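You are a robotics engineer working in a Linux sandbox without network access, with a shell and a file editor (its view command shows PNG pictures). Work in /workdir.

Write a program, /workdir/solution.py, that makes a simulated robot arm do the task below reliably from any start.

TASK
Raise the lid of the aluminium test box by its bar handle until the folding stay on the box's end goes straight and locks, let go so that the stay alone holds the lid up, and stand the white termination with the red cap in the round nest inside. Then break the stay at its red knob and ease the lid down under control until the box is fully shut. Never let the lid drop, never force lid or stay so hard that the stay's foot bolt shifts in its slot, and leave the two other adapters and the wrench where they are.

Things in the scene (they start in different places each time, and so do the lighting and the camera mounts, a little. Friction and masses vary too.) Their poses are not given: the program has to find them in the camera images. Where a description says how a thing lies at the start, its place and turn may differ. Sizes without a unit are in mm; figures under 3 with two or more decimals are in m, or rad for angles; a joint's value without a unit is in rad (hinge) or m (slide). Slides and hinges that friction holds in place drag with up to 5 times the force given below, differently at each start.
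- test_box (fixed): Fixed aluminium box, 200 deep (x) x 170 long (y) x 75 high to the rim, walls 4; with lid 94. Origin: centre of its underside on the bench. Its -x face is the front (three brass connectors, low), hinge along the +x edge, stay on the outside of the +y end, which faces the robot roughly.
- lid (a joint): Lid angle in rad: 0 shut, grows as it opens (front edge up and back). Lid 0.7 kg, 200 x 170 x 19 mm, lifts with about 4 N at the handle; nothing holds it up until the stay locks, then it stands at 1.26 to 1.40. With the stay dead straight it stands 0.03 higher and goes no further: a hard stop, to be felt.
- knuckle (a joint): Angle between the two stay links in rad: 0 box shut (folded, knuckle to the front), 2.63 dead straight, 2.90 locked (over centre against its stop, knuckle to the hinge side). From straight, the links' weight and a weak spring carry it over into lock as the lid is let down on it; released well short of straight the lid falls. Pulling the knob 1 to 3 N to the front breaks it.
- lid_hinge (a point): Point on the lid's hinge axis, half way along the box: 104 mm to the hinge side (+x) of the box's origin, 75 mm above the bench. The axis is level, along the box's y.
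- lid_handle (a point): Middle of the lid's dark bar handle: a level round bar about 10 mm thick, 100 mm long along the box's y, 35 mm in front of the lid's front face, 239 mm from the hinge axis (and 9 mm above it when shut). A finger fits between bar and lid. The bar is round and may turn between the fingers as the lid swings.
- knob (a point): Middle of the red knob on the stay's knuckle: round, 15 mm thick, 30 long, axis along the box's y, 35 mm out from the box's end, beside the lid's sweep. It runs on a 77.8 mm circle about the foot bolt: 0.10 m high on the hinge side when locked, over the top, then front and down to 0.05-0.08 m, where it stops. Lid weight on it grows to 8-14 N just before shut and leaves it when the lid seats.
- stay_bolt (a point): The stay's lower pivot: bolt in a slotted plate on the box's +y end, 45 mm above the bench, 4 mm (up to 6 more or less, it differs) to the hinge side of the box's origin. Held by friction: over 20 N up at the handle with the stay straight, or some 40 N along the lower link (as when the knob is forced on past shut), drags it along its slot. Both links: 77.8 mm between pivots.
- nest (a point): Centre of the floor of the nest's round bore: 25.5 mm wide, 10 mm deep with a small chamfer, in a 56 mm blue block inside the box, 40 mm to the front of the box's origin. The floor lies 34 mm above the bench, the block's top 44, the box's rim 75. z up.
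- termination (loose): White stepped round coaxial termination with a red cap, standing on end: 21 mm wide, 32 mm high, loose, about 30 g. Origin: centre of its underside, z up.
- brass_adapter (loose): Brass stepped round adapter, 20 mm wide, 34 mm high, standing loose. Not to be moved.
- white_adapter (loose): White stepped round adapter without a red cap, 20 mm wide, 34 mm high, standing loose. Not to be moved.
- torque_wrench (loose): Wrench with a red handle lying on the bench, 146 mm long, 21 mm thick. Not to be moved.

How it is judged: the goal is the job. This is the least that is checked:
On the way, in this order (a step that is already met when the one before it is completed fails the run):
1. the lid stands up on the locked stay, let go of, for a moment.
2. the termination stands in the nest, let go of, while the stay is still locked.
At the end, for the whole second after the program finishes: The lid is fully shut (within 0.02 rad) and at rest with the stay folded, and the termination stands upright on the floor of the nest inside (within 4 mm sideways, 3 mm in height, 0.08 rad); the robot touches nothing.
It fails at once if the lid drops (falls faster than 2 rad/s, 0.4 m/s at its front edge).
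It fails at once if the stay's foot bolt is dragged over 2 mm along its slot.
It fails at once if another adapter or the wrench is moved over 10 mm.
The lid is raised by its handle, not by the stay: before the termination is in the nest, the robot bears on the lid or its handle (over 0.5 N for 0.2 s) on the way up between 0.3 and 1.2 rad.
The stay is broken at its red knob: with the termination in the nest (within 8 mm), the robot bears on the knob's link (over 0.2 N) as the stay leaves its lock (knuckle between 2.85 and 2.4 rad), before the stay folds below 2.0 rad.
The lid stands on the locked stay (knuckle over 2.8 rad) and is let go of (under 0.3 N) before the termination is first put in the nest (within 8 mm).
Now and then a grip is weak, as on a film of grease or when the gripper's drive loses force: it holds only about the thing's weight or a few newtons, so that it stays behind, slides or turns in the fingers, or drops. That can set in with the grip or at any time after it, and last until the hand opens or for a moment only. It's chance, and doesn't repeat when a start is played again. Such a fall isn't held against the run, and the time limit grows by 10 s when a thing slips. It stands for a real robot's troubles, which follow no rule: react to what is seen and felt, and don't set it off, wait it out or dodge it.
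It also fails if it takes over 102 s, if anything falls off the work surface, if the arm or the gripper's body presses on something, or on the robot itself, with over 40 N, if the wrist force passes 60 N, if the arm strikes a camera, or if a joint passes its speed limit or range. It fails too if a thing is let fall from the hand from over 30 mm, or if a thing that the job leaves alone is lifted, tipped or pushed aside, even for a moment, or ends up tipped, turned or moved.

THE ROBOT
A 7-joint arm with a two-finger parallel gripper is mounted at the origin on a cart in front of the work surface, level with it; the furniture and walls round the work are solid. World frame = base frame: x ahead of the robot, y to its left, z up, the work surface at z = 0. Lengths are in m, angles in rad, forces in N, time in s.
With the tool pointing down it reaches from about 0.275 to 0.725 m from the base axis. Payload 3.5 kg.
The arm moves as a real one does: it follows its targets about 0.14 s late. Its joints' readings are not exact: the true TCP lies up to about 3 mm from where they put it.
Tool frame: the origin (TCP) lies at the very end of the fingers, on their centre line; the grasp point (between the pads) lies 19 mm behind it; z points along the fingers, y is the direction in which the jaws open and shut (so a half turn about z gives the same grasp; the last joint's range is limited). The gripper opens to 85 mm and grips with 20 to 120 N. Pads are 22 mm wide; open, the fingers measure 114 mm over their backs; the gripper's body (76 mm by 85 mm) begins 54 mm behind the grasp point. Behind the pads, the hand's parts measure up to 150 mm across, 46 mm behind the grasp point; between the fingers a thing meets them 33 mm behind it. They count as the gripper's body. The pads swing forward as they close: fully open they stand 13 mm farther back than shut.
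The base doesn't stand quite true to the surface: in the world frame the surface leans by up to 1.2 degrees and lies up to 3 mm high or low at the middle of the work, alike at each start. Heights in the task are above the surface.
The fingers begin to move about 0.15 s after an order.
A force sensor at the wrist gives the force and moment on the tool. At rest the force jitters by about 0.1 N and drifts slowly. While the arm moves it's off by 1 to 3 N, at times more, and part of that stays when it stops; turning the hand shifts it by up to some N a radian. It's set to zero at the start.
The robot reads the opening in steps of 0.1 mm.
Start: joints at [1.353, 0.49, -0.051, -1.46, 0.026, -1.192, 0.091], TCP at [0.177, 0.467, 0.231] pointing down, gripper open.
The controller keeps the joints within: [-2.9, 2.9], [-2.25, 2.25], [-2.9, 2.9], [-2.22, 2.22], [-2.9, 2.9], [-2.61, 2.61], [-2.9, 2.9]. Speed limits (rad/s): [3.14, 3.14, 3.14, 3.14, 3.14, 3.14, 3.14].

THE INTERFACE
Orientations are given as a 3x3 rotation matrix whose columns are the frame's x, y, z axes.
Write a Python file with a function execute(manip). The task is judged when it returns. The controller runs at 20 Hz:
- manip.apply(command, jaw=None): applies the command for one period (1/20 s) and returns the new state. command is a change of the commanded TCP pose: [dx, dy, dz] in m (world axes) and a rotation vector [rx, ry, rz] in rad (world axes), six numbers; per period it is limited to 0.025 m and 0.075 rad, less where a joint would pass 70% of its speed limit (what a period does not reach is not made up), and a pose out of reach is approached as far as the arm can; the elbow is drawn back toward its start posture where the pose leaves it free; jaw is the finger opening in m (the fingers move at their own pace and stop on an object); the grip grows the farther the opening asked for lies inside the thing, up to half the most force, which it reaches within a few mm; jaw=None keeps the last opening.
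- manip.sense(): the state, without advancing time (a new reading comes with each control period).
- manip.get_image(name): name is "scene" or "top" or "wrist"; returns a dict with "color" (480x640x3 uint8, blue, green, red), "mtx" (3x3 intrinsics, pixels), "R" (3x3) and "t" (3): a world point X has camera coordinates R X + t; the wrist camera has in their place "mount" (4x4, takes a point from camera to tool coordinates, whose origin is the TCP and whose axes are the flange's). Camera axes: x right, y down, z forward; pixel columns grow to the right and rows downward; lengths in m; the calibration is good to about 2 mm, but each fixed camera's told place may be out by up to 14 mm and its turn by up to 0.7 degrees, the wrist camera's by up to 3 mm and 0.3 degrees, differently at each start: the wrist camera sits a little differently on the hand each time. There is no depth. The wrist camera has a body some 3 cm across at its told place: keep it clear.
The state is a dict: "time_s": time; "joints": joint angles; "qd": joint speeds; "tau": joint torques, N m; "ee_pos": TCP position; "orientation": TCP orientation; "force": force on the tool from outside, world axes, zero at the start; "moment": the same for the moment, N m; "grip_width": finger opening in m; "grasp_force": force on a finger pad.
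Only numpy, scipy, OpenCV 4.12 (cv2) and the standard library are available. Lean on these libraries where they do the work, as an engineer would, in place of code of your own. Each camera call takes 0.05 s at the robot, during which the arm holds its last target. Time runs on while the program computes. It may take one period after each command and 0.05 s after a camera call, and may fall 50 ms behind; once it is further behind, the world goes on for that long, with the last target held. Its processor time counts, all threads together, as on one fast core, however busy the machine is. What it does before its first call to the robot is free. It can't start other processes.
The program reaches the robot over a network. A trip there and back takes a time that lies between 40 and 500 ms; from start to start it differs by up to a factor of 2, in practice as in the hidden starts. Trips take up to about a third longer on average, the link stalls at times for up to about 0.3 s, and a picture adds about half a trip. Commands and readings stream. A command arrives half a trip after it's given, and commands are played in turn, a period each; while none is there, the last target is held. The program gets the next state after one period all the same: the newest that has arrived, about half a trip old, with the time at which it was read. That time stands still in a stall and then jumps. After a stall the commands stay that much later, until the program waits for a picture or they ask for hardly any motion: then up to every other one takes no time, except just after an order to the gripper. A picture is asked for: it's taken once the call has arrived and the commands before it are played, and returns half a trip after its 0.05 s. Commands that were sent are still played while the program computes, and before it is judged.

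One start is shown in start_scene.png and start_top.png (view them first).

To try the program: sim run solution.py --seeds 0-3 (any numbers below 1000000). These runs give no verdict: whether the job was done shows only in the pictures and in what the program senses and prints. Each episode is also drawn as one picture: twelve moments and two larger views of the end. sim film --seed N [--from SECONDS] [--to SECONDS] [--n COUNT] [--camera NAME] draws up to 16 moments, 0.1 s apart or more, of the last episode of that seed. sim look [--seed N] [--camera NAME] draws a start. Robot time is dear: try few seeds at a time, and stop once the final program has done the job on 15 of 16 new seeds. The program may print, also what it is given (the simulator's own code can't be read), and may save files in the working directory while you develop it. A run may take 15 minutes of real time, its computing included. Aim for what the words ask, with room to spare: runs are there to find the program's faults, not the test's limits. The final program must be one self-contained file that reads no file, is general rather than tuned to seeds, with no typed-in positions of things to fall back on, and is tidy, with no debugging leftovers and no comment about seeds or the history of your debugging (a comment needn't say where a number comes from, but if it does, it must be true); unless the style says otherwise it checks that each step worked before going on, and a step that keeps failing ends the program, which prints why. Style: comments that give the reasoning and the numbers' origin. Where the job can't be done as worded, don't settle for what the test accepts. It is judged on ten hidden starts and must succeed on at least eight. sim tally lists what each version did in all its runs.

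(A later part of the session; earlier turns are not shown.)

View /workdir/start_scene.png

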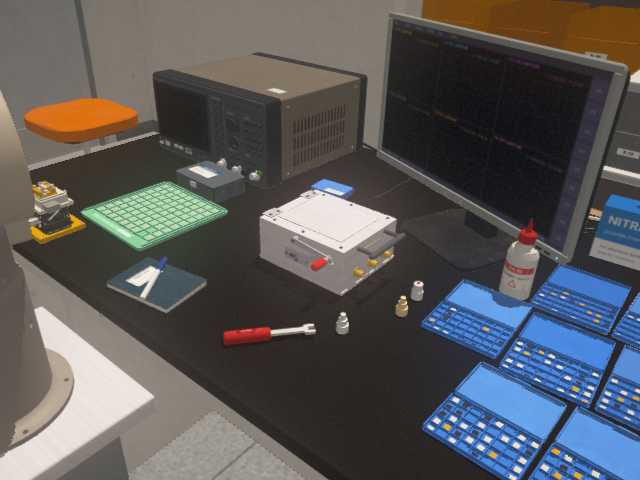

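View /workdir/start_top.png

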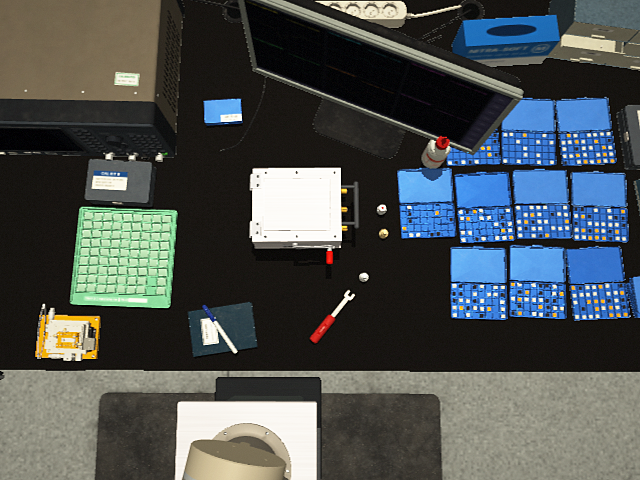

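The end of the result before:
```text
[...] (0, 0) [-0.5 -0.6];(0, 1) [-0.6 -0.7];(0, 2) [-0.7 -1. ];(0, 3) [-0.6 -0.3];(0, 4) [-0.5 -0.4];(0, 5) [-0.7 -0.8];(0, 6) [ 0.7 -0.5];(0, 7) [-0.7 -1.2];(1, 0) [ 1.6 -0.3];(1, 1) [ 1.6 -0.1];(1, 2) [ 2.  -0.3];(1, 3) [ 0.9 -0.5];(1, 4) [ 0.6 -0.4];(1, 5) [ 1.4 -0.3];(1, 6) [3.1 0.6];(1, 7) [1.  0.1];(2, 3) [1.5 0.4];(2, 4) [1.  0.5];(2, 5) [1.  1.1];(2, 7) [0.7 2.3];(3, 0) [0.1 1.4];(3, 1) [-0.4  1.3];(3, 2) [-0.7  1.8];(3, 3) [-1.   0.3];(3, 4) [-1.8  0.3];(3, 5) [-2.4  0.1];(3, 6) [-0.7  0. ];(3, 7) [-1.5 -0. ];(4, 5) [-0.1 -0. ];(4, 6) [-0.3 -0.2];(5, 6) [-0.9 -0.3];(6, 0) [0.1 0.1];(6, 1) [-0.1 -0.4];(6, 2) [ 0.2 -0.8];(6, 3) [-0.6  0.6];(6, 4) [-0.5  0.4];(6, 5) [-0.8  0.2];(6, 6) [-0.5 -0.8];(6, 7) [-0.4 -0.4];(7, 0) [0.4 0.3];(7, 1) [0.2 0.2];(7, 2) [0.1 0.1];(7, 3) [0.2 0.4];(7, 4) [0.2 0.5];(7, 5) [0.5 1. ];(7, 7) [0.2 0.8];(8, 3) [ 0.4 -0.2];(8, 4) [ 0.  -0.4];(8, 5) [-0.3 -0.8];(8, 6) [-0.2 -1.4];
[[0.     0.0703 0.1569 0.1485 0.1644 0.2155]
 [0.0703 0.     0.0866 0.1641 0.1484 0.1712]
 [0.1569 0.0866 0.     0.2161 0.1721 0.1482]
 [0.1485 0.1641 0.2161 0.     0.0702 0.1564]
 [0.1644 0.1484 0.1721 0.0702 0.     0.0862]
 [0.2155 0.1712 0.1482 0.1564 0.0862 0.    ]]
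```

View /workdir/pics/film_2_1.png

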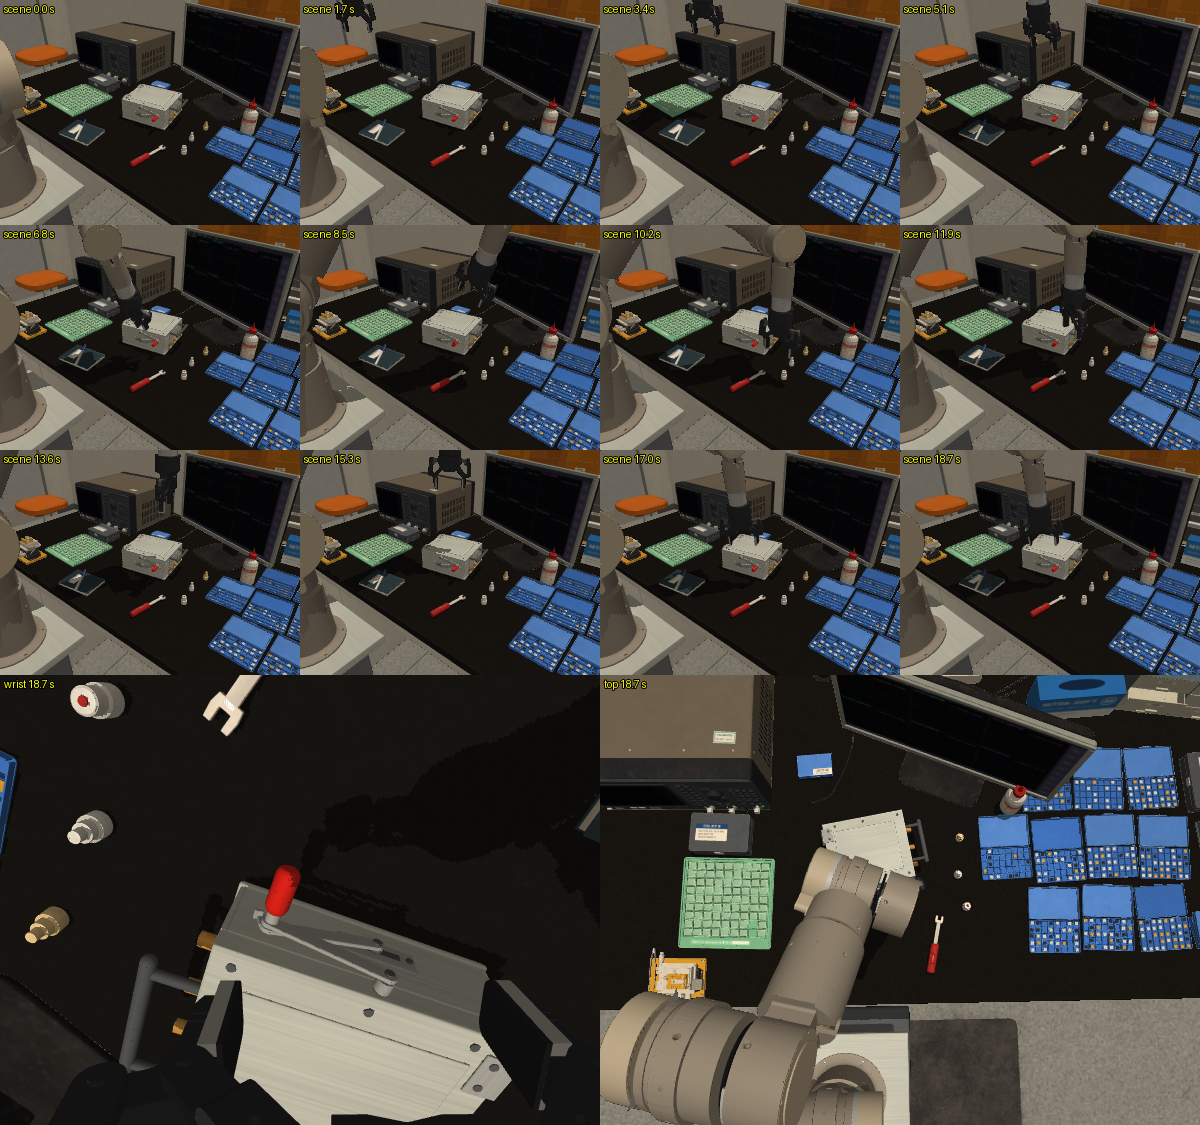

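```bash
cd /workdir; cat > ik.py <<'E'
import numpy as np,itertools
from scipy.spatial.transform import Rotation as Rot
from scipy.optimize import brentq
np.set_printoptions(precision=2,suppress=True,linewidth=170)
L=np.array([[0,0,.1724],[0,.0597,.1724],[0,.0597,.2083],[0,-.0497,.2083],[0,-.0497,.1656],[0,-.038,.1656],[0,-.038,.1805],[0,0,.1805]])
AX=np.array([[0,0,1],[0,1,0],[0,0,1],[0,-1,0],[0,0,1],[0,-1,0],[0,0,1.]])
q0=np.array([1.353,.49,-.051,-1.46,.026,-1.192,.091])
import cv2
rv=lambda v:cv2.Rodrigues(np.array(v,float))[0]
def fk(q):
    R=np.eye(3);p=L[0].copy();A=[];P=[]
    for i in range(7):
        A.append(R@AX[i]);P.append(p);R=R@rv(AX[i]*q[i]);p=p+R@L[i+1]
    A=np.array(A);P=np.array(P)
    return p,R@np.diag([-1,-1,1.]),np.vstack([np.cross(A,p-P).T,A.T]),P
def go(q,p,R,n=25):
    p0,R0,_,_=fk(q);w=Rot.from_matrix(R@R0.T).as_rotvec();Q=[]
    for u in np.r_[np.linspace(0,1,n),1,1]:
        a,b,J,_=fk(q);e=np.r_[p0+(p-p0)*u-a,Rot.from_matrix(rv(w*u)@R0@b.T).as_rotvec()]
        Ji=J.T@np.linalg.inv(J@J.T+1e-5*np.eye(6));d=q0-q;d[0]=0;d[6]=0
        q=q+Ji@e+(np.eye(7)-Ji@J)@d*.1;Q.append(q)
    return q,Q
def tool(psi,out):
    B=np.array([[0,-1,0],[-1,0,0],[0,0,-1.]]).T
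    return rv([0,-np.radians(psi),0])@rv([-np.radians(out),0,0])@B
H=np.array([.104,.075])
def lid(th,r,h):return H+[-r*np.cos(th)+h*np.sin(th),r*np.sin(th)+h*np.cos(th)]
if __name__=='__main__':
  for b in (-.002,.004,.01): print([brentq(lambda t:np.linalg.norm(lid(t,.1,.0095)-[b,.045])-d,.5,1.7) for d in(.1556,.1556*np.cos(.135))])
  for c,yaw in itertools.product([(.54,-.07),(.54,.06),(.61,-.07),(.61,.06)],(-13,13)):
    Rb=rv([0,0,np.radians(90+yaw)]);W=lambda x,y,z:np.r_[c,0]+Rb@[x,y,z]
    qs,_=go(q0,W(0,0,.3),Rb@tool(0,0),50);print(c,yaw)
    for out in (15,):
        q=qs;Q=[]
        for th in np.linspace(0,1.43,8):
            x,z=lid(th,.239,.009);q,_=go(q,W(x,0,z),Rb@tool(50-21*th,out),25 if th==0 else 5);Q.append(q)
            if th==0:w=fk(q)[3][5]
        print('  handle',out,np.min(Q,0),np.max(Q,0),w)
    for psi,out in ((45,5),(45,12),(45,20)):
        q=qs;Q=[]
        for i,f in enumerate(np.radians(np.linspace(48,175,8))):
            q,_=go(q,W(.004+.0778*np.cos(f),.122,.045+.0778*np.sin(f)),Rb@tool(psi,out),5 if i else 25);Q.append(q)
        print('  knob',psi,out,np.min(Q,0),np.max(Q,0))
E
python3 ik.py
```

```text
[1.290089890995067, 1.2702096305871398]
[1.338805686122583, 1.3176778491684789]
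[1.3902072185281413, 1.367576717235835]
(0.54, -0.07) -13
  handle 15 [-1.03  0.29  0.07 -1.53  0.32 -1.18 -0.8 ] [-0.13  0.92  0.34 -1.4   0.66 -1.03  0.08] [ 0.39 -0.44  0.33]
  knob 45 5 [-0.9   0.65  0.13 -1.86  0.66 -1.12 -0.94] [-0.62  0.83  0.21 -1.71  0.87 -0.98 -0.86]
  knob 45 12 [-0.94  0.62  0.08 -1.97  0.8  -1.05 -1.1 ] [-0.65  0.81  0.17 -1.8   1.03 -0.9  -1.02]
  knob 45 20 [-1.    0.61  0.02 -2.09  0.98 -0.99 -1.33] [-0.69  0.81  0.14 -1.9   1.25 -0.85 -1.24]
(0.54, -0.07) 13
  handle 15 [-0.89  0.33  0.17 -1.44  0.23 -1.71 -0.63] [-0.29  1.21  0.63 -0.71  0.41 -1.27 -0.41] [ 0.56 -0.46  0.34]
  knob 45 5 [-0.86  0.79  0.21 -1.55  0.27 -1.5  -0.92] [-0.65  1.02  0.37 -1.22  0.51 -1.31 -0.85]
  knob 45 12 [-0.92  0.76  0.19 -1.65  0.37 -1.4  -1.03] [-0.7   0.98  0.35 -1.32  0.61 -1.23 -0.94]
  knob 45 20 [-0.98  0.73  0.17 -1.75  0.48 -1.3  -1.19] [-0.77  0.96  0.33 -1.43  0.73 -1.15 -1.06]
(0.54, 0.06) -13
  handle 15 [-0.83  0.27 -0.01 -1.73  0.24 -0.99 -0.95] [ 0.22  0.82  0.25 -1.53  0.9  -0.93  0.39] [ 0.39 -0.31  0.33]
  knob 45 5 [-0.64  0.58  0.04 -2.    0.94 -0.97 -1.07] [-0.34  0.78  0.12 -1.92  1.12 -0.81 -0.88]
  knob 45 12 [-0.67  0.57 -0.02 -2.11  1.13 -0.92 -1.3 ] [-0.34  0.78  0.08 -2.02  1.35 -0.75 -1.1 ]
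  knob 45 20 [-0.7   0.6  -0.13 -2.22  1.37 -0.92 -1.62] [-0.31  0.82 -0.01 -2.11  1.66 -0.79 -1.4 ]
(0.54, 0.06) 13
  handle 15 [-0.74  0.3   0.12 -1.49  0.36 -1.39 -0.71] [ 0.02  1.04  0.44 -1.12  0.5  -1.14 -0.16] [ 0.56 -0.33  0.33]
  knob 45 5 [-0.66  0.71  0.17 -1.73  0.46 -1.28 -0.89] [-0.41  0.91  0.28 -1.49  0.69 -1.13 -0.86]
  knob 45 12 [-0.71  0.68  0.15 -1.83  0.57 -1.2  -1.04] [-0.45  0.88  0.26 -1.59  0.81 -1.05 -0.98]
  knob 45 20 [-0.77  0.66  0.11 -1.94  0.71 -1.12 -1.24] [-0.5   0.86  0.23 -1.69  0.97 -0.98 -1.15]
(0.61, -0.07) -13
  handle 15 [-0.98  0.43  0.15 -1.36  0.24 -1.18 -0.64] [-0.17  0.98  0.43 -1.24  0.58 -1.09  0.16] [ 0.45 -0.43  0.34]
  knob 45 5 [-0.85  0.7   0.22 -1.7   0.62 -1.12 -0.77] [-0.6   0.88  0.28 -1.56  0.79 -0.97 -0.69]
  knob 45 12 [-0.88  0.66  0.18 -1.82  0.76 -1.02 -0.93] [-0.63  0.85  0.25 -1.67  0.95 -0.86 -0.84]
  knob 45 20 [-0.92  0.64  0.12 -1.95  0.96 -0.94 -1.16] [-0.66  0.83  0.21 -1.78  1.18 -0.77 -1.07]
(0.61, -0.07) 13
  handle 15 [-0.93  0.46  0.29 -1.24 -0.41 -1.93 -0.43] [-0.32  1.36  1.37 -0.45  0.3  -1.31 -0.31] [ 0.62 -0.46  0.34]
  knob 45 5 [-0.82  0.87  0.32 -1.36  0.2  -1.59 -0.76] [-0.64  1.11  0.49 -0.98  0.45 -1.37 -0.7 ]
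  knob 45 12 [-0.87  0.82  0.29 -1.47  0.3  -1.46 -0.87] [-0.68  1.06  0.45 -1.12  0.55 -1.26 -0.79]
  knob 45 20 [-0.93  0.79  0.26 -1.59  0.43 -1.33 -1.02] [-0.74  1.02  0.42 -1.25  0.68 -1.15 -0.91]
(0.61, 0.06) -13
  handle 15 [-0.8   0.4   0.08 -1.56  0.19 -1.   -0.76] [ 0.14  0.87  0.35 -1.32  0.81 -0.96  0.41] [ 0.46 -0.3   0.33]
  knob 45 5 [-0.61  0.63  0.15 -1.83  0.87 -0.95 -0.87] [-0.36  0.81  0.24 -1.77  0.99 -0.79 -0.68]
  knob 45 12 [-0.62  0.61  0.09 -1.95  1.06 -0.88 -1.08] [-0.36  0.79  0.22 -1.87  1.2  -0.69 -0.89]
  knob 45 20 [-0.63  0.61 -0.02 -2.07  1.33 -0.85 -1.4 ] [-0.32  0.81  0.16 -1.97  1.54 -0.65 -1.18]
(0.61, 0.06) 13
  handle 15 [-0.7   0.44  0.22 -1.28  0.28 -1.49 -0.54] [-0.04  1.15  0.59 -0.84  0.39 -1.2  -0.1 ] [ 0.62 -0.33  0.34]
  knob 45 5 [-0.64  0.78  0.28 -1.54  0.39 -1.35 -0.73] [-0.42  0.99  0.38 -1.28  0.6  -1.18 -0.7 ]
  knob 45 12 [-0.68  0.74  0.25 -1.65  0.5  -1.23 -0.86] [-0.46  0.94  0.35 -1.4   0.72 -1.07 -0.82]
  knob 45 20 [-0.73  0.71  0.21 -1.78  0.65 -1.12 -1.05] [-0.5   0.91  0.32 -1.53  0.89 -0.97 -0.98]
```

```bash
cd /workdir; cat >> ba.py <<'E'
d=r.x[:6];T=X[6];out=[]
for k in (1,4,5,8):
    u=[o[2] for o in obs if o[:2]==(k,6)][0];off=u-proj(k,T,d);c=proj(k,T-[0,0,.016],d)+off;S=6
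    im=cv2.warpAffine(ims[k][0]['color'],np.array([[S,0,250-S*c[0]],[0,S,250-S*c[1]]]),(500,500),flags=cv2.INTER_CUBIC);a=im.copy()
    for rr,z in ((.0105,0),(.0105,.016),(.0085,.03)):
        for t in np.linspace(0,6.28,30):
            p=(proj(k,T+[rr*np.cos(t),rr*np.sin(t),z-.0315],d)+off-c)*S+250;cv2.circle(a,tuple(p.astype(int)),1,(0,255,0),-1)
    out.append(np.vstack([im,a]))
cv2.imwrite('m.png',np.hstack(out))
c=(X[1]+X[4])/2;ex=X[0]+X[3]-X[2]-X[5];ex/=np.linalg.norm(ex);ey=(X[3:6]-X[:3]).sum(0);ey/=np.linalg.norm(ey);ez=np.cross(ex,ey);Rb=np.c_[ex,ey,ez];print(Rb)
out=[]
for k in (6,7):
    S=3;cc=proj(k,c-ex*.015,d);im=cv2.warpAffine(ims[k][0]['color'],np.array([[S,0,500-S*cc[0]],[0,S,500-S*cc[1]]]),(1000,1000),flags=cv2.INTER_CUBIC)
    for P in [(a,b,0) for a in(-.1,.1) for b in(-.085,.085)]+[(-.135,y,-.0105) for y in(-.05,0,.05)]+[(.004,.098,-.0105)]:
        p=(proj(k,c+Rb@P-ez*.0005,d)-cc)*S+500;cv2.circle(im,tuple(p.astype(int)),2,(0,0,255),-1)
    out.append(im)
cv2.imwrite('m2.png',np.hstack(out))
E
python3 ba.py | tail -3
```

View /workdir/m.png

View /workdir/m2.png

```text
[[-0.1785 -0.9843  0.0085]
 [ 0.9839 -0.176   0.008 ]
 [-0.0063  0.0098  0.9999]]
```

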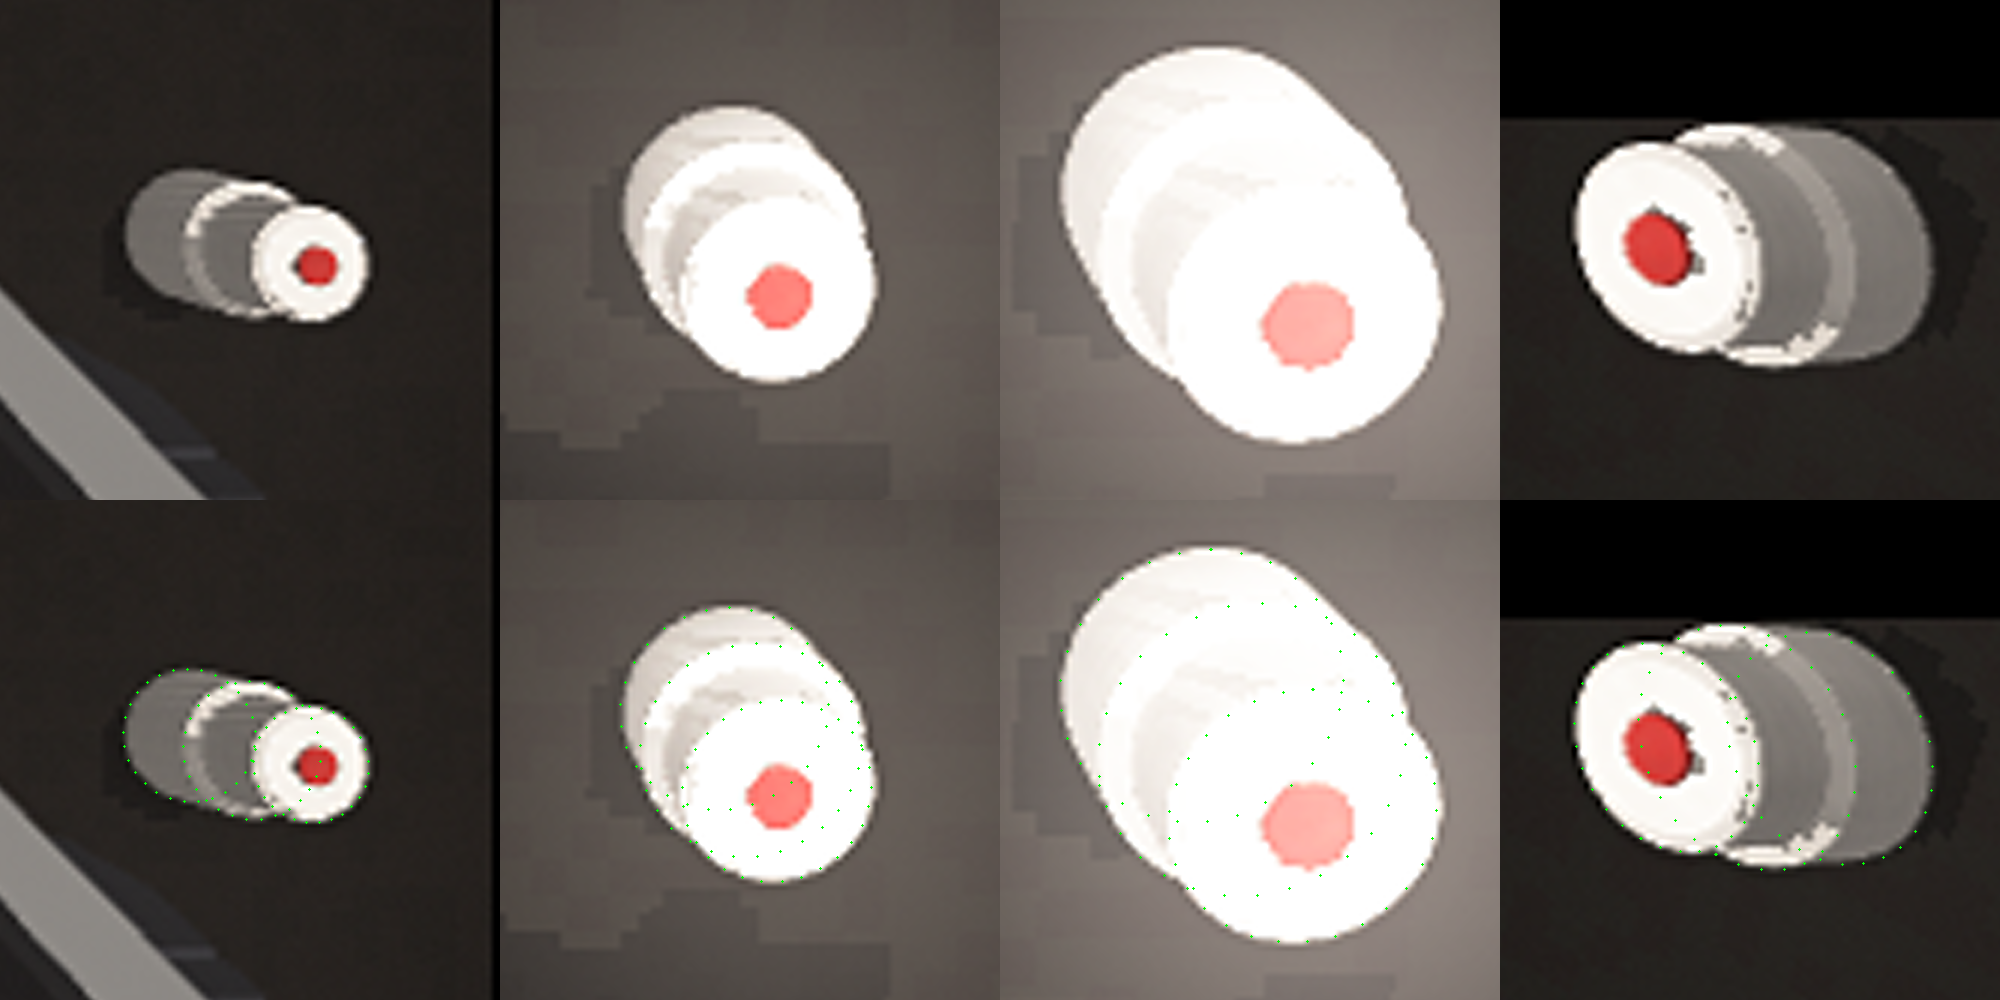

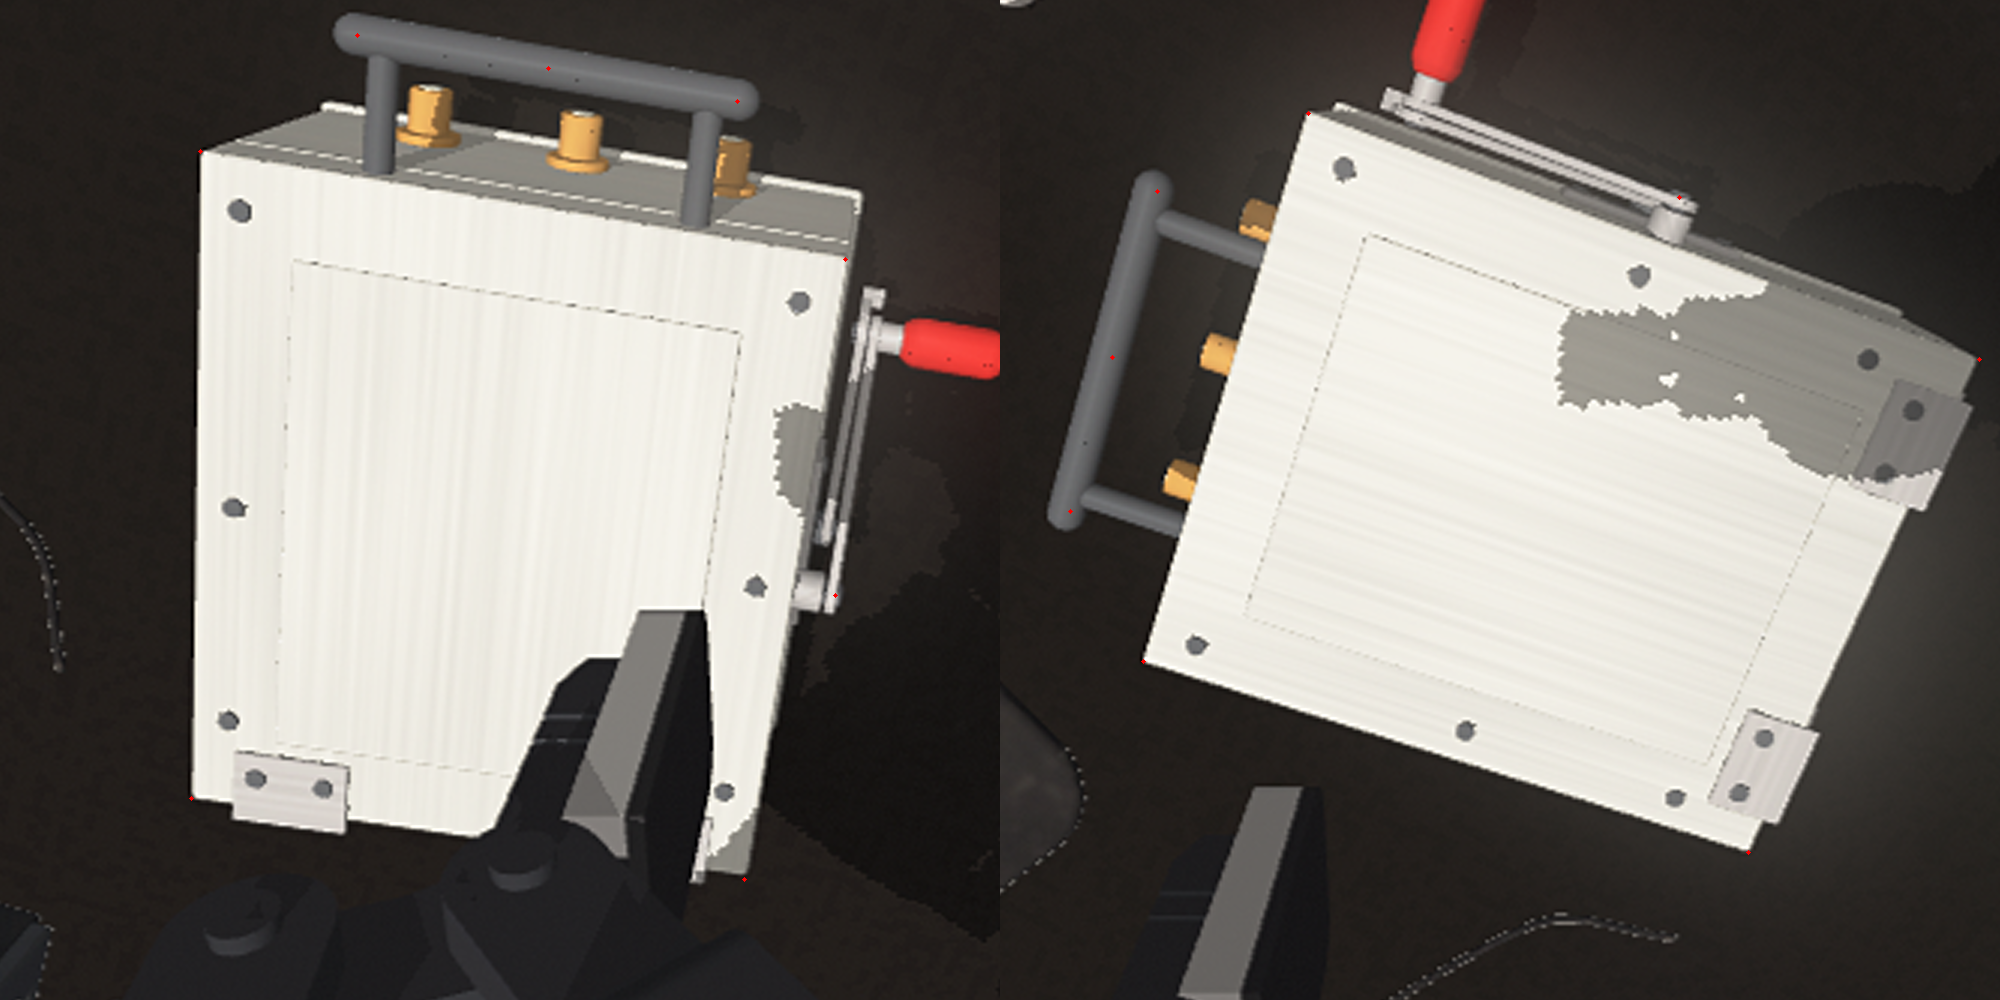

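```bash
cd /workdir; cat > solution.py <<'E'
"""Open the test box onto its stay, stand the termination in the nest, shut the box."""
import cv2
import numpy as np
from scipy.optimize import brentq, least_squares
from scipy.spatial.distance import cdist
from scipy.spatial.transform import Rotation

DT = 0.05
ARM_LAG = 0.14
UP = np.array([0.0, 0.0, 1.0])

# Box frame, from the task's description.
LID_TOP = 0.094
HINGE = np.array([0.104, 0.0, 0.075])
HANDLE_RADIUS = 0.239
LINK = 0.0778
BOLT_X, BOLT_Z = 0.004, 0.045
KNOB_Y = 0.120
OVER_CENTRE = (2.90 - 2.63) / 2
NEST_FLOOR = np.array([-0.040, 0.0, 0.034])
NEST_DEPTH = 0.010
# Measured in wrist pictures.
SCREWS = np.array([[x, y, 0.095] for y in (-0.074, 0.074) for x in (0.070, 0.0, -0.086)])
STAY_PIVOT_RADIUS = 0.100
CAP_HEIGHT = 0.0315
NECK_WIDTH = 0.017
TIP_HEIGHT = 0.019


class StepFailed(Exception):
    pass


def unit(v):
    return v / np.linalg.norm(v)


def turn(rotvec):
    return Rotation.from_rotvec(rotvec).as_matrix()


def turn_between(a, b):
    return Rotation.from_matrix(b @ a.T).as_rotvec()


def ease(n):
    u = np.arange(1, n + 1) / n
    return u * u * (3 - 2 * u)


class View:
    def __init__(self, picture, axes, centre):
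        self.color, self.mtx, self.axes, self.centre = picture["color"], picture["mtx"], axes, centre

    def project(self, points):
        h = (points - self.centre) @ self.axes @ self.mtx.T
        return h[..., :2] / h[..., 2:]

    def on_plane(self, pixels, point, normal=UP):
        pixels = np.asarray(pixels, float)
        rays = np.concatenate([pixels, np.ones_like(pixels[..., :1])], -1) @ np.linalg.inv(self.mtx).T @ self.axes.T
        return self.centre + rays * ((point - self.centre) @ normal / (rays @ normal))[..., None]

    def scale(self, point):
        return self.mtx[0, 0] / ((point - self.centre) @ self.axes[:, 2])

    def shifted(self, error):
        return View({"color": self.color, "mtx": self.mtx}, self.axes @ turn(error[3:]),
                    self.centre + self.axes @ error[:3])


class Arm:
    def __init__(self, manip):
        self.manip = manip
        self.state = manip.sense()
        self.mount_error = np.zeros(6)
        self.trips = []
        self.fresh = True
        self.sync()

    @property
    def trip(self):
        return float(np.clip(np.median(self.trips), 0.04, 0.7))

    @property
    def time(self):
        return self.state["time_s"]

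    def sync(self):
        self.pos, self.rot = np.array(self.state["ee_pos"]), np.array(self.state["orientation"])

    def step(self, pos, rot, jaw=None):
        before = self.time
        self.state = self.manip.apply(np.r_[pos - self.pos, turn_between(self.rot, rot)], jaw)
        self.pos, self.rot, self.fresh = pos, rot, self.time > before

    def hold(self, seconds, jaw=None):
        end = self.time + seconds
        while self.time < end:
            self.step(self.pos, self.rot, jaw)
            jaw = None

    def settle(self):
        self.hold(self.trip + ARM_LAG)
        end = self.time + 1.0
        while np.abs(self.state["qd"]).max() > 0.04 and self.time < end:
            self.step(self.pos, self.rot)

    def move(self, pos, rot=None, speed=0.25, jaw=None):
        start, start_rot = self.pos, self.rot
        swing = turn_between(start_rot, start_rot if rot is None else rot)
        length, angle = np.linalg.norm(pos - start), np.linalg.norm(swing)
        seconds = max(length / speed, angle / 0.8, np.sqrt(6 * length / 1.2), np.sqrt(6 * angle / 3.0), 0.15)
        for u in ease(int(np.ceil(seconds / DT))):
            self.step(start + u * (pos - start), turn(u * swing) @ start_rot, jaw)
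            jaw = None

    def reach(self, pos, rot, tolerance=0.001, **how):
        self.move(pos, rot, **how)
        self.settle()
        self.sync()
        self.move(pos, rot)

    def set_jaw(self, width):
        self.hold(self.trip + 0.3, width)
        end = self.time + 1.5
        while self.time < end:
            before = self.state["grip_width"]
            self.hold(0.09)
            if abs(self.state["grip_width"] - before) < 0.00025:
                break
        return self.state["grip_width"]

    def mean_force(self, n=3):
        total = np.zeros(3)
        for _ in range(n):
            self.step(self.pos, self.rot)
            total += self.state["force"]
        return total / n

    def picture(self, name):
        before = self.time
        picture = self.manip.get_image(name)
        self.state = self.manip.sense()
        self.trips.append((self.time - before - 0.05) / 1.5)
        return picture

    def fixed_view(self, name):
        picture = self.picture(name)
        return View(picture, picture["R"].T, -picture["R"].T @ picture["t"])

    def wrist_view(self):
        for _ in range(8):
            self.step(self.pos, self.rot)
        picture = self.picture("wrist")
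        self.sync()
        mount = picture["mount"]
        return View(picture, self.rot @ mount[:3, :3], self.pos + self.rot @ mount[:3, 3]).shifted(self.mount_error)


def on_lid(angle, radius):
    return HINGE + turn([0, angle, 0]) @ [-radius, 0, 0.0095]


def knob_at(bolt_x, link_angle):
    return np.array([bolt_x + LINK * np.cos(link_angle), KNOB_Y, BOLT_Z + LINK * np.sin(link_angle)])


def stay_span(bolt_x, lid_angle):
    x, _, z = on_lid(lid_angle, STAY_PIVOT_RADIUS) - [bolt_x, 0, BOLT_Z]
    return np.hypot(x, z), np.arctan2(z, x)


def folded_link_angle(bolt_x, lid_angle):
    length, direction = stay_span(bolt_x, lid_angle)
    return direction + np.arccos(min(length / (2 * LINK), 1.0))


def raised_lid_angle(bolt_x, bend):
    return brentq(lambda a: stay_span(bolt_x, a)[0] - 2 * LINK * np.cos(bend), 0.8, 1.8)


def locked_link_angle(bolt_x):
    return stay_span(bolt_x, raised_lid_angle(bolt_x, OVER_CENTRE))[1] - OVER_CENTRE


class Box:
    def __init__(self, origin, axes, bolt_x=BOLT_X):
        self.origin, self.axes, self.bolt_x = origin, axes, bolt_x
        self.up = axes[:, 2]
        self.skew = np.arctan2(-axes[0, 0], axes[1, 0])

    def world(self, points):
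        return np.asarray(points) @ self.axes.T + self.origin

    def local(self, points):
        return (points - self.origin) @ self.axes

    def hand(self, front=0.0, out=0.0, spin=0.0):
        down = np.array([[0.0, -1, 0], [-1, 0, 0], [0, 0, -1]])
        return self.axes @ turn([0, -front, 0]) @ turn([-out, 0, 0]) @ turn([0, 0, spin]) @ down


def blobs(mask):
    _, _, stats, centres = cv2.connectedComponentsWithStats(mask.astype(np.uint8))
    return centres[1:], stats[1:, 4], stats[1:, 2:4]


def opened(mask, size):
    return cv2.morphologyEx(mask.astype(np.uint8), cv2.MORPH_OPEN, np.ones((size, size), np.uint8))


def channels(view):
    return cv2.split(view.color.astype(np.int16))


def redness(view):
    b, g, r = channels(view)
    return r - np.maximum(g, b) - np.abs(g - b)


def white_mask(view):
    hsv = cv2.cvtColor(view.color, cv2.COLOR_BGR2HSV)
    return (hsv[..., 1] < 55) & (hsv[..., 2] > 105)


def find_box_roughly(top):
    best = None
    for contour in cv2.findContours(opened(white_mask(top), 5), cv2.RETR_EXTERNAL, cv2.CHAIN_APPROX_SIMPLE)[0]:
        outline = top.on_plane(contour[:, 0], LID_TOP * UP)[:, :2].astype(np.float32)
        centre, size, degrees = cv2.minAreaRect(outline)
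        misfit = abs(max(size) - 0.2) + abs(min(size) - 0.175) + abs(np.sqrt(cv2.contourArea(outline)) - 0.187)
        if misfit < 0.07 and np.hypot(*centre) > 0.275 and (best is None or misfit < best[0]):
            best = misfit, centre, (degrees + 45) % 90 + 45
    if best is None:
        raise StepFailed("the top camera does not show the box")
    return Box(np.r_[best[1], 0.0], turn(np.radians(best[2]) * UP))


def find_screws(view, box):
    grey = cv2.cvtColor(view.color, cv2.COLOR_BGR2GRAY)
    ground = cv2.morphologyEx(grey, cv2.MORPH_CLOSE, np.ones((15, 15), np.uint8))
    centres, area, size = blobs(opened((grey < 0.8 * ground) & (ground > 80), 3))
    centres = centres[(area > 20) & (area < 160) & (area > 0.5 * size.max(1) ** 2)]
    spots = box.local(view.on_plane(centres, box.world(SCREWS[0]), box.up))[:, :2] @ [1, 1j]
    pattern = SCREWS[:, :2] @ [1, 1j]
    pairs = np.argwhere(np.abs(pattern[:, None] - spots) < 0.055)
    best = 0.0, np.zeros(0, int), np.zeros((0, 2))
    for i, a in pairs:
        for j, b in pairs[pairs[:, 0] > i]:
            twist = (spots[b] - spots[a]) / (pattern[j] - pattern[i])
            if abs(abs(twist) - 1) < 0.05 and abs(np.angle(twist)) < 0.15:
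                gaps = np.abs((spots[a] + twist * (pattern - pattern[i]))[:, None] - spots)
                found = np.flatnonzero(gaps.min(1) < 0.003)
                score = np.sum(0.006 - gaps.min(1)[found])
                if len(found) >= 4 and score > best[0]:
                    best = score, found, centres[gaps.argmin(1)[found]]
    return best[1:]


def find_knob(view, expected, within):
    centres, area, _ = blobs(redness(view) > 45)
    scale = view.scale(expected)
    share = area / (0.015 * 0.030 * scale ** 2)
    gaps = np.linalg.norm(centres - view.project(expected), axis=1) / scale
    gaps[(share < 0.55) | (share > 1.7)] = np.inf
    return centres[gaps.argmin()] if len(gaps) and gaps.min() < within else None


def find_cap(view, expected, within):
    centres, area, size = blobs(redness(view) > 25)
    scale = view.scale(expected)
    share = area / (np.pi * (0.003 * scale) ** 2)
    gaps = np.linalg.norm(centres - view.project(expected), axis=1) / scale
    gaps[(share < 0.5) | (share > 2.0) | (size.max(1) > 0.010 * scale)] = np.inf
    return centres[gaps.argmin()] if len(gaps) and gaps.min() < within else None


def survey_box(arm, rough):
    sightings = []
    for place, hand in (((-0.01, 0.0, 0.29), rough.hand(0.2, 0.1, 1.3)),
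                        ((-0.02, 0.08, 0.25), rough.hand(0.0, 0.3)),
                        ((-0.13, 0.07, 0.24), rough.hand(0.45, 0.2))):
        arm.move(rough.world(place), hand, speed=0.3)
        view = arm.wrist_view()
        sightings.append((view, *find_screws(view, rough),
                          find_knob(view, rough.world(knob_at(BOLT_X, folded_link_angle(BOLT_X, 0))), 0.05)))
    if sum(len(s[1]) > 0 for s in sightings) < 2 or sum(s[3] is not None for s in sightings) < 2:
        raise StepFailed("the wrist camera does not show the lid's screws and the knob")

    def box_of(x):
        return Box(rough.origin + x[:3], turn(x[3:6]) @ rough.axes, BOLT_X + x[6])

    def misfit(x):
        box = box_of(x)
        knob = box.world(knob_at(box.bolt_x, folded_link_angle(box.bolt_x, 0)))
        terms = [x / [1, 1, 0.004, 0.01, 0.01, 1, 0.005, 0.001, 0.001, 0.001, 0.003, 0.003, 0.003]]
        for view, found, pixels, knob_pixel in sightings:
            view = view.shifted(x[7:])
            terms.append((view.project(box.world(SCREWS[found])) - pixels).ravel())
            if knob_pixel is not None:
                terms.append(view.project(knob) - knob_pixel)
        return np.concatenate(terms)

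    fit = least_squares(misfit, np.zeros(13), x_scale=0.001)
    print("survey", [(len(s[1]), s[3] is not None) for s in sightings], fit.x, fit.fun.std(), box_of(fit.x).origin, box_of(fit.x).skew, arm.trip)  # DBG
    arm.mount_error = fit.x[7:]
    return box_of(fit.x)


def open_lid(arm, box, scene):
    stop = raised_lid_angle(box.bolt_x, 0.0)
    out = np.clip(0.26 + 0.75 * box.skew, 0.1, 0.42)

    def pose(angle, back=0.0):
        hand = box.hand(0.8 - 0.33 * angle, out)
        return box.world(on_lid(angle, HANDLE_RADIUS)) + (0.016 + 0.003 * angle - back) * hand[:, 2], hand

    arm.reach(*pose(0, 0.04), jaw=0.024)
    arm.move(*pose(0), speed=0.06)
    print("bar", arm.set_jaw(0.009), arm.state["grasp_force"], arm.state["force"])  # DBG
    print("bar", arm.set_jaw(0.012), arm.state["grasp_force"], arm.state["force"])  # DBG
    angle = stop - 0.05
    for u in ease(80):
        arm.step(*pose(u * angle))
    arm.settle()
    tangent = unit(pose(stop + 0.01)[0] - pose(stop)[0])
    free = arm.mean_force()
    while (free - arm.state["force"]) @ tangent < 6 and angle < stop + 0.06:
        angle += arm.fresh * 0.005 * DT / HANDLE_RADIUS
        arm.step(*pose(angle))
    print("stop", stop, angle, arm.time)  # DBG
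    arm.move(*pose(angle - 0.04), speed=0.015)
    arm.settle()
    shut = box.world(knob_at(box.bolt_x, folded_link_angle(box.bolt_x, 0)))
    offset = find_knob(scene, shut, 0.04) - scene.project(shut)
    view = arm.fixed_view("scene")
    locked = box.world(knob_at(box.bolt_x, locked_link_angle(box.bolt_x)))
    miss = (find_knob(view, locked, 0.07) - offset - view.project(locked)) / view.scale(locked)
    print("lock", miss, (free - arm.state["force"]) @ tangent)  # DBG
    if np.linalg.norm(miss) > 0.006:
        raise StepFailed("not locked")
    arm.set_jaw(0.03)
    arm.move(*pose(angle - 0.04, 0.05))


def execute(manip):
    arm = Arm(manip)
    top, scene = arm.fixed_view("top"), arm.fixed_view("scene")
    box = survey_box(arm, find_box_roughly(top))
    open_lid(arm, box, scene)
    arm.move(box.world([-0.07, 0, 0.30]), box.hand())
    arm.move(box.world([-0.04, 0, 0.13]), box.hand(), jaw=0.017)
    arm.wrist_view()
    arm.move(box.world([-0.04, 0, 0.09]), box.hand())
    arm.wrist_view()
    arm.move(box.world([-0.04, 0, 0.15]), box.hand())
    hand = box.hand(0.75, 0.17)
    a0, a1 = locked_link_angle(box.bolt_x), folded_link_angle(box.bolt_x, 0)

    def pose(a, back=0.0):
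        return box.world(knob_at(box.bolt_x, a) + [0, 0.003, 0]) + (0.016 - back) * hand[:, 2], hand
    arm.move(*pose(a0, 0.07), jaw=0.035)
    view = arm.wrist_view()
    k = box.world(knob_at(box.bolt_x, a0))
    print("knob", find_knob(view, k, 0.03), view.project(k))
    arm.move(*pose(a0), speed=0.06)
    print("knob", arm.set_jaw(0.014), arm.state["grasp_force"], arm.state["force"], arm.time)
    for u in ease(140):
        a = a0 + u * (a1 - 0.1 - a0)
        arm.step(*pose(a), jaw=np.interp(a, [1.5, 1.9, 2.5], [0.014, 0.018, 0.022]))
    print("near", arm.time)
    arm.settle()
    for a in np.linspace(a1 - 0.1, a1 + 0.01, 40):
        arm.step(*pose(a))
    arm.settle()
    arm.set_jaw(0.035)
    arm.move(*pose(a1, 0.07))
    view = arm.wrist_view()
    k = box.world(knob_at(box.bolt_x, a1))
    print("knob", find_knob(view, k, 0.03), view.project(k))
E
cat > rec.py <<'E'

import pickle as _pk, traceback as _tb
np.set_printoptions(precision=4,suppress=True,linewidth=200)
_execute=execute
class _Rec:
    def __init__(s,m): s.m=m;s.log=[];s.ims=[]
    def sense(s): return s.m.sense()
    def apply(s,c,jaw=None):
        r=s.m.apply(c,jaw);s.log.append((c,jaw,r));return r
    def get_image(s,n):
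        i=s.m.get_image(n);s.ims.append((n,i,s.m.sense()));return i
def execute(m):
    r=_Rec(m)
    try:_execute(r)
    except Exception: print(_tb.format_exc()[-700:])
    finally:
        n='/workdir/d/TAG_%04d.pkl'%(int(r.ims[0][1]['color'].sum())%10000)
        _pk.dump((r.log,r.ims),open(n,'wb'));print(n)
E
cat > go.sh <<'E'
#!/bin/bash
(cat solution.py; sed "s/TAG/$1/" rec.py) > dev.py; sim run dev.py --seeds $2
E
chmod +x go.sh; ./go.sh a 1
```

```text
seed 1: ran (42.3 s)
  peaks (forces smoothed over 0.04 s; joint_speed as a share of its limit): {'wrist_N': 13.68, 'joint_speed': 0.47}
  printed:
    survey [(6, False), (6, True), (6, True)] [ 0.0111 -0.0192  0.0036 -0.0042  0.0006 -0.0002 -0.0027  0.0005 -0.0005  0.0002  0.0027  0.0006  0.0022] 0.585535321905949 [ 0.5963 -0.07    0.0036] 0.17886608211029872 0.09446666666666666
    bar 0.00986 38.20384383201599 [-1.6306 -3.5307 -3.8763]
    bar 0.012035 0.0 [-4.5656 -1.0741 -4.2627]
    stop 1.3163187653967539 1.3458166733465438 19.6
    lock [-0.0001 -0.0009] -0.5523718960513164
    knob [368.0582 265.7778] [367.7702 265.9163]
    knob 0.014355 16.456696093082428 [-5.512  -0.0492  0.8311] 29.7
    near 36.7
    knob [370.6402 262.8523] [367.5778 263.3505]
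    /workdir/d/a_9198.pkl
seed 1 drawn, picture: /workdir/pics/film_3_1.png
1 run
```

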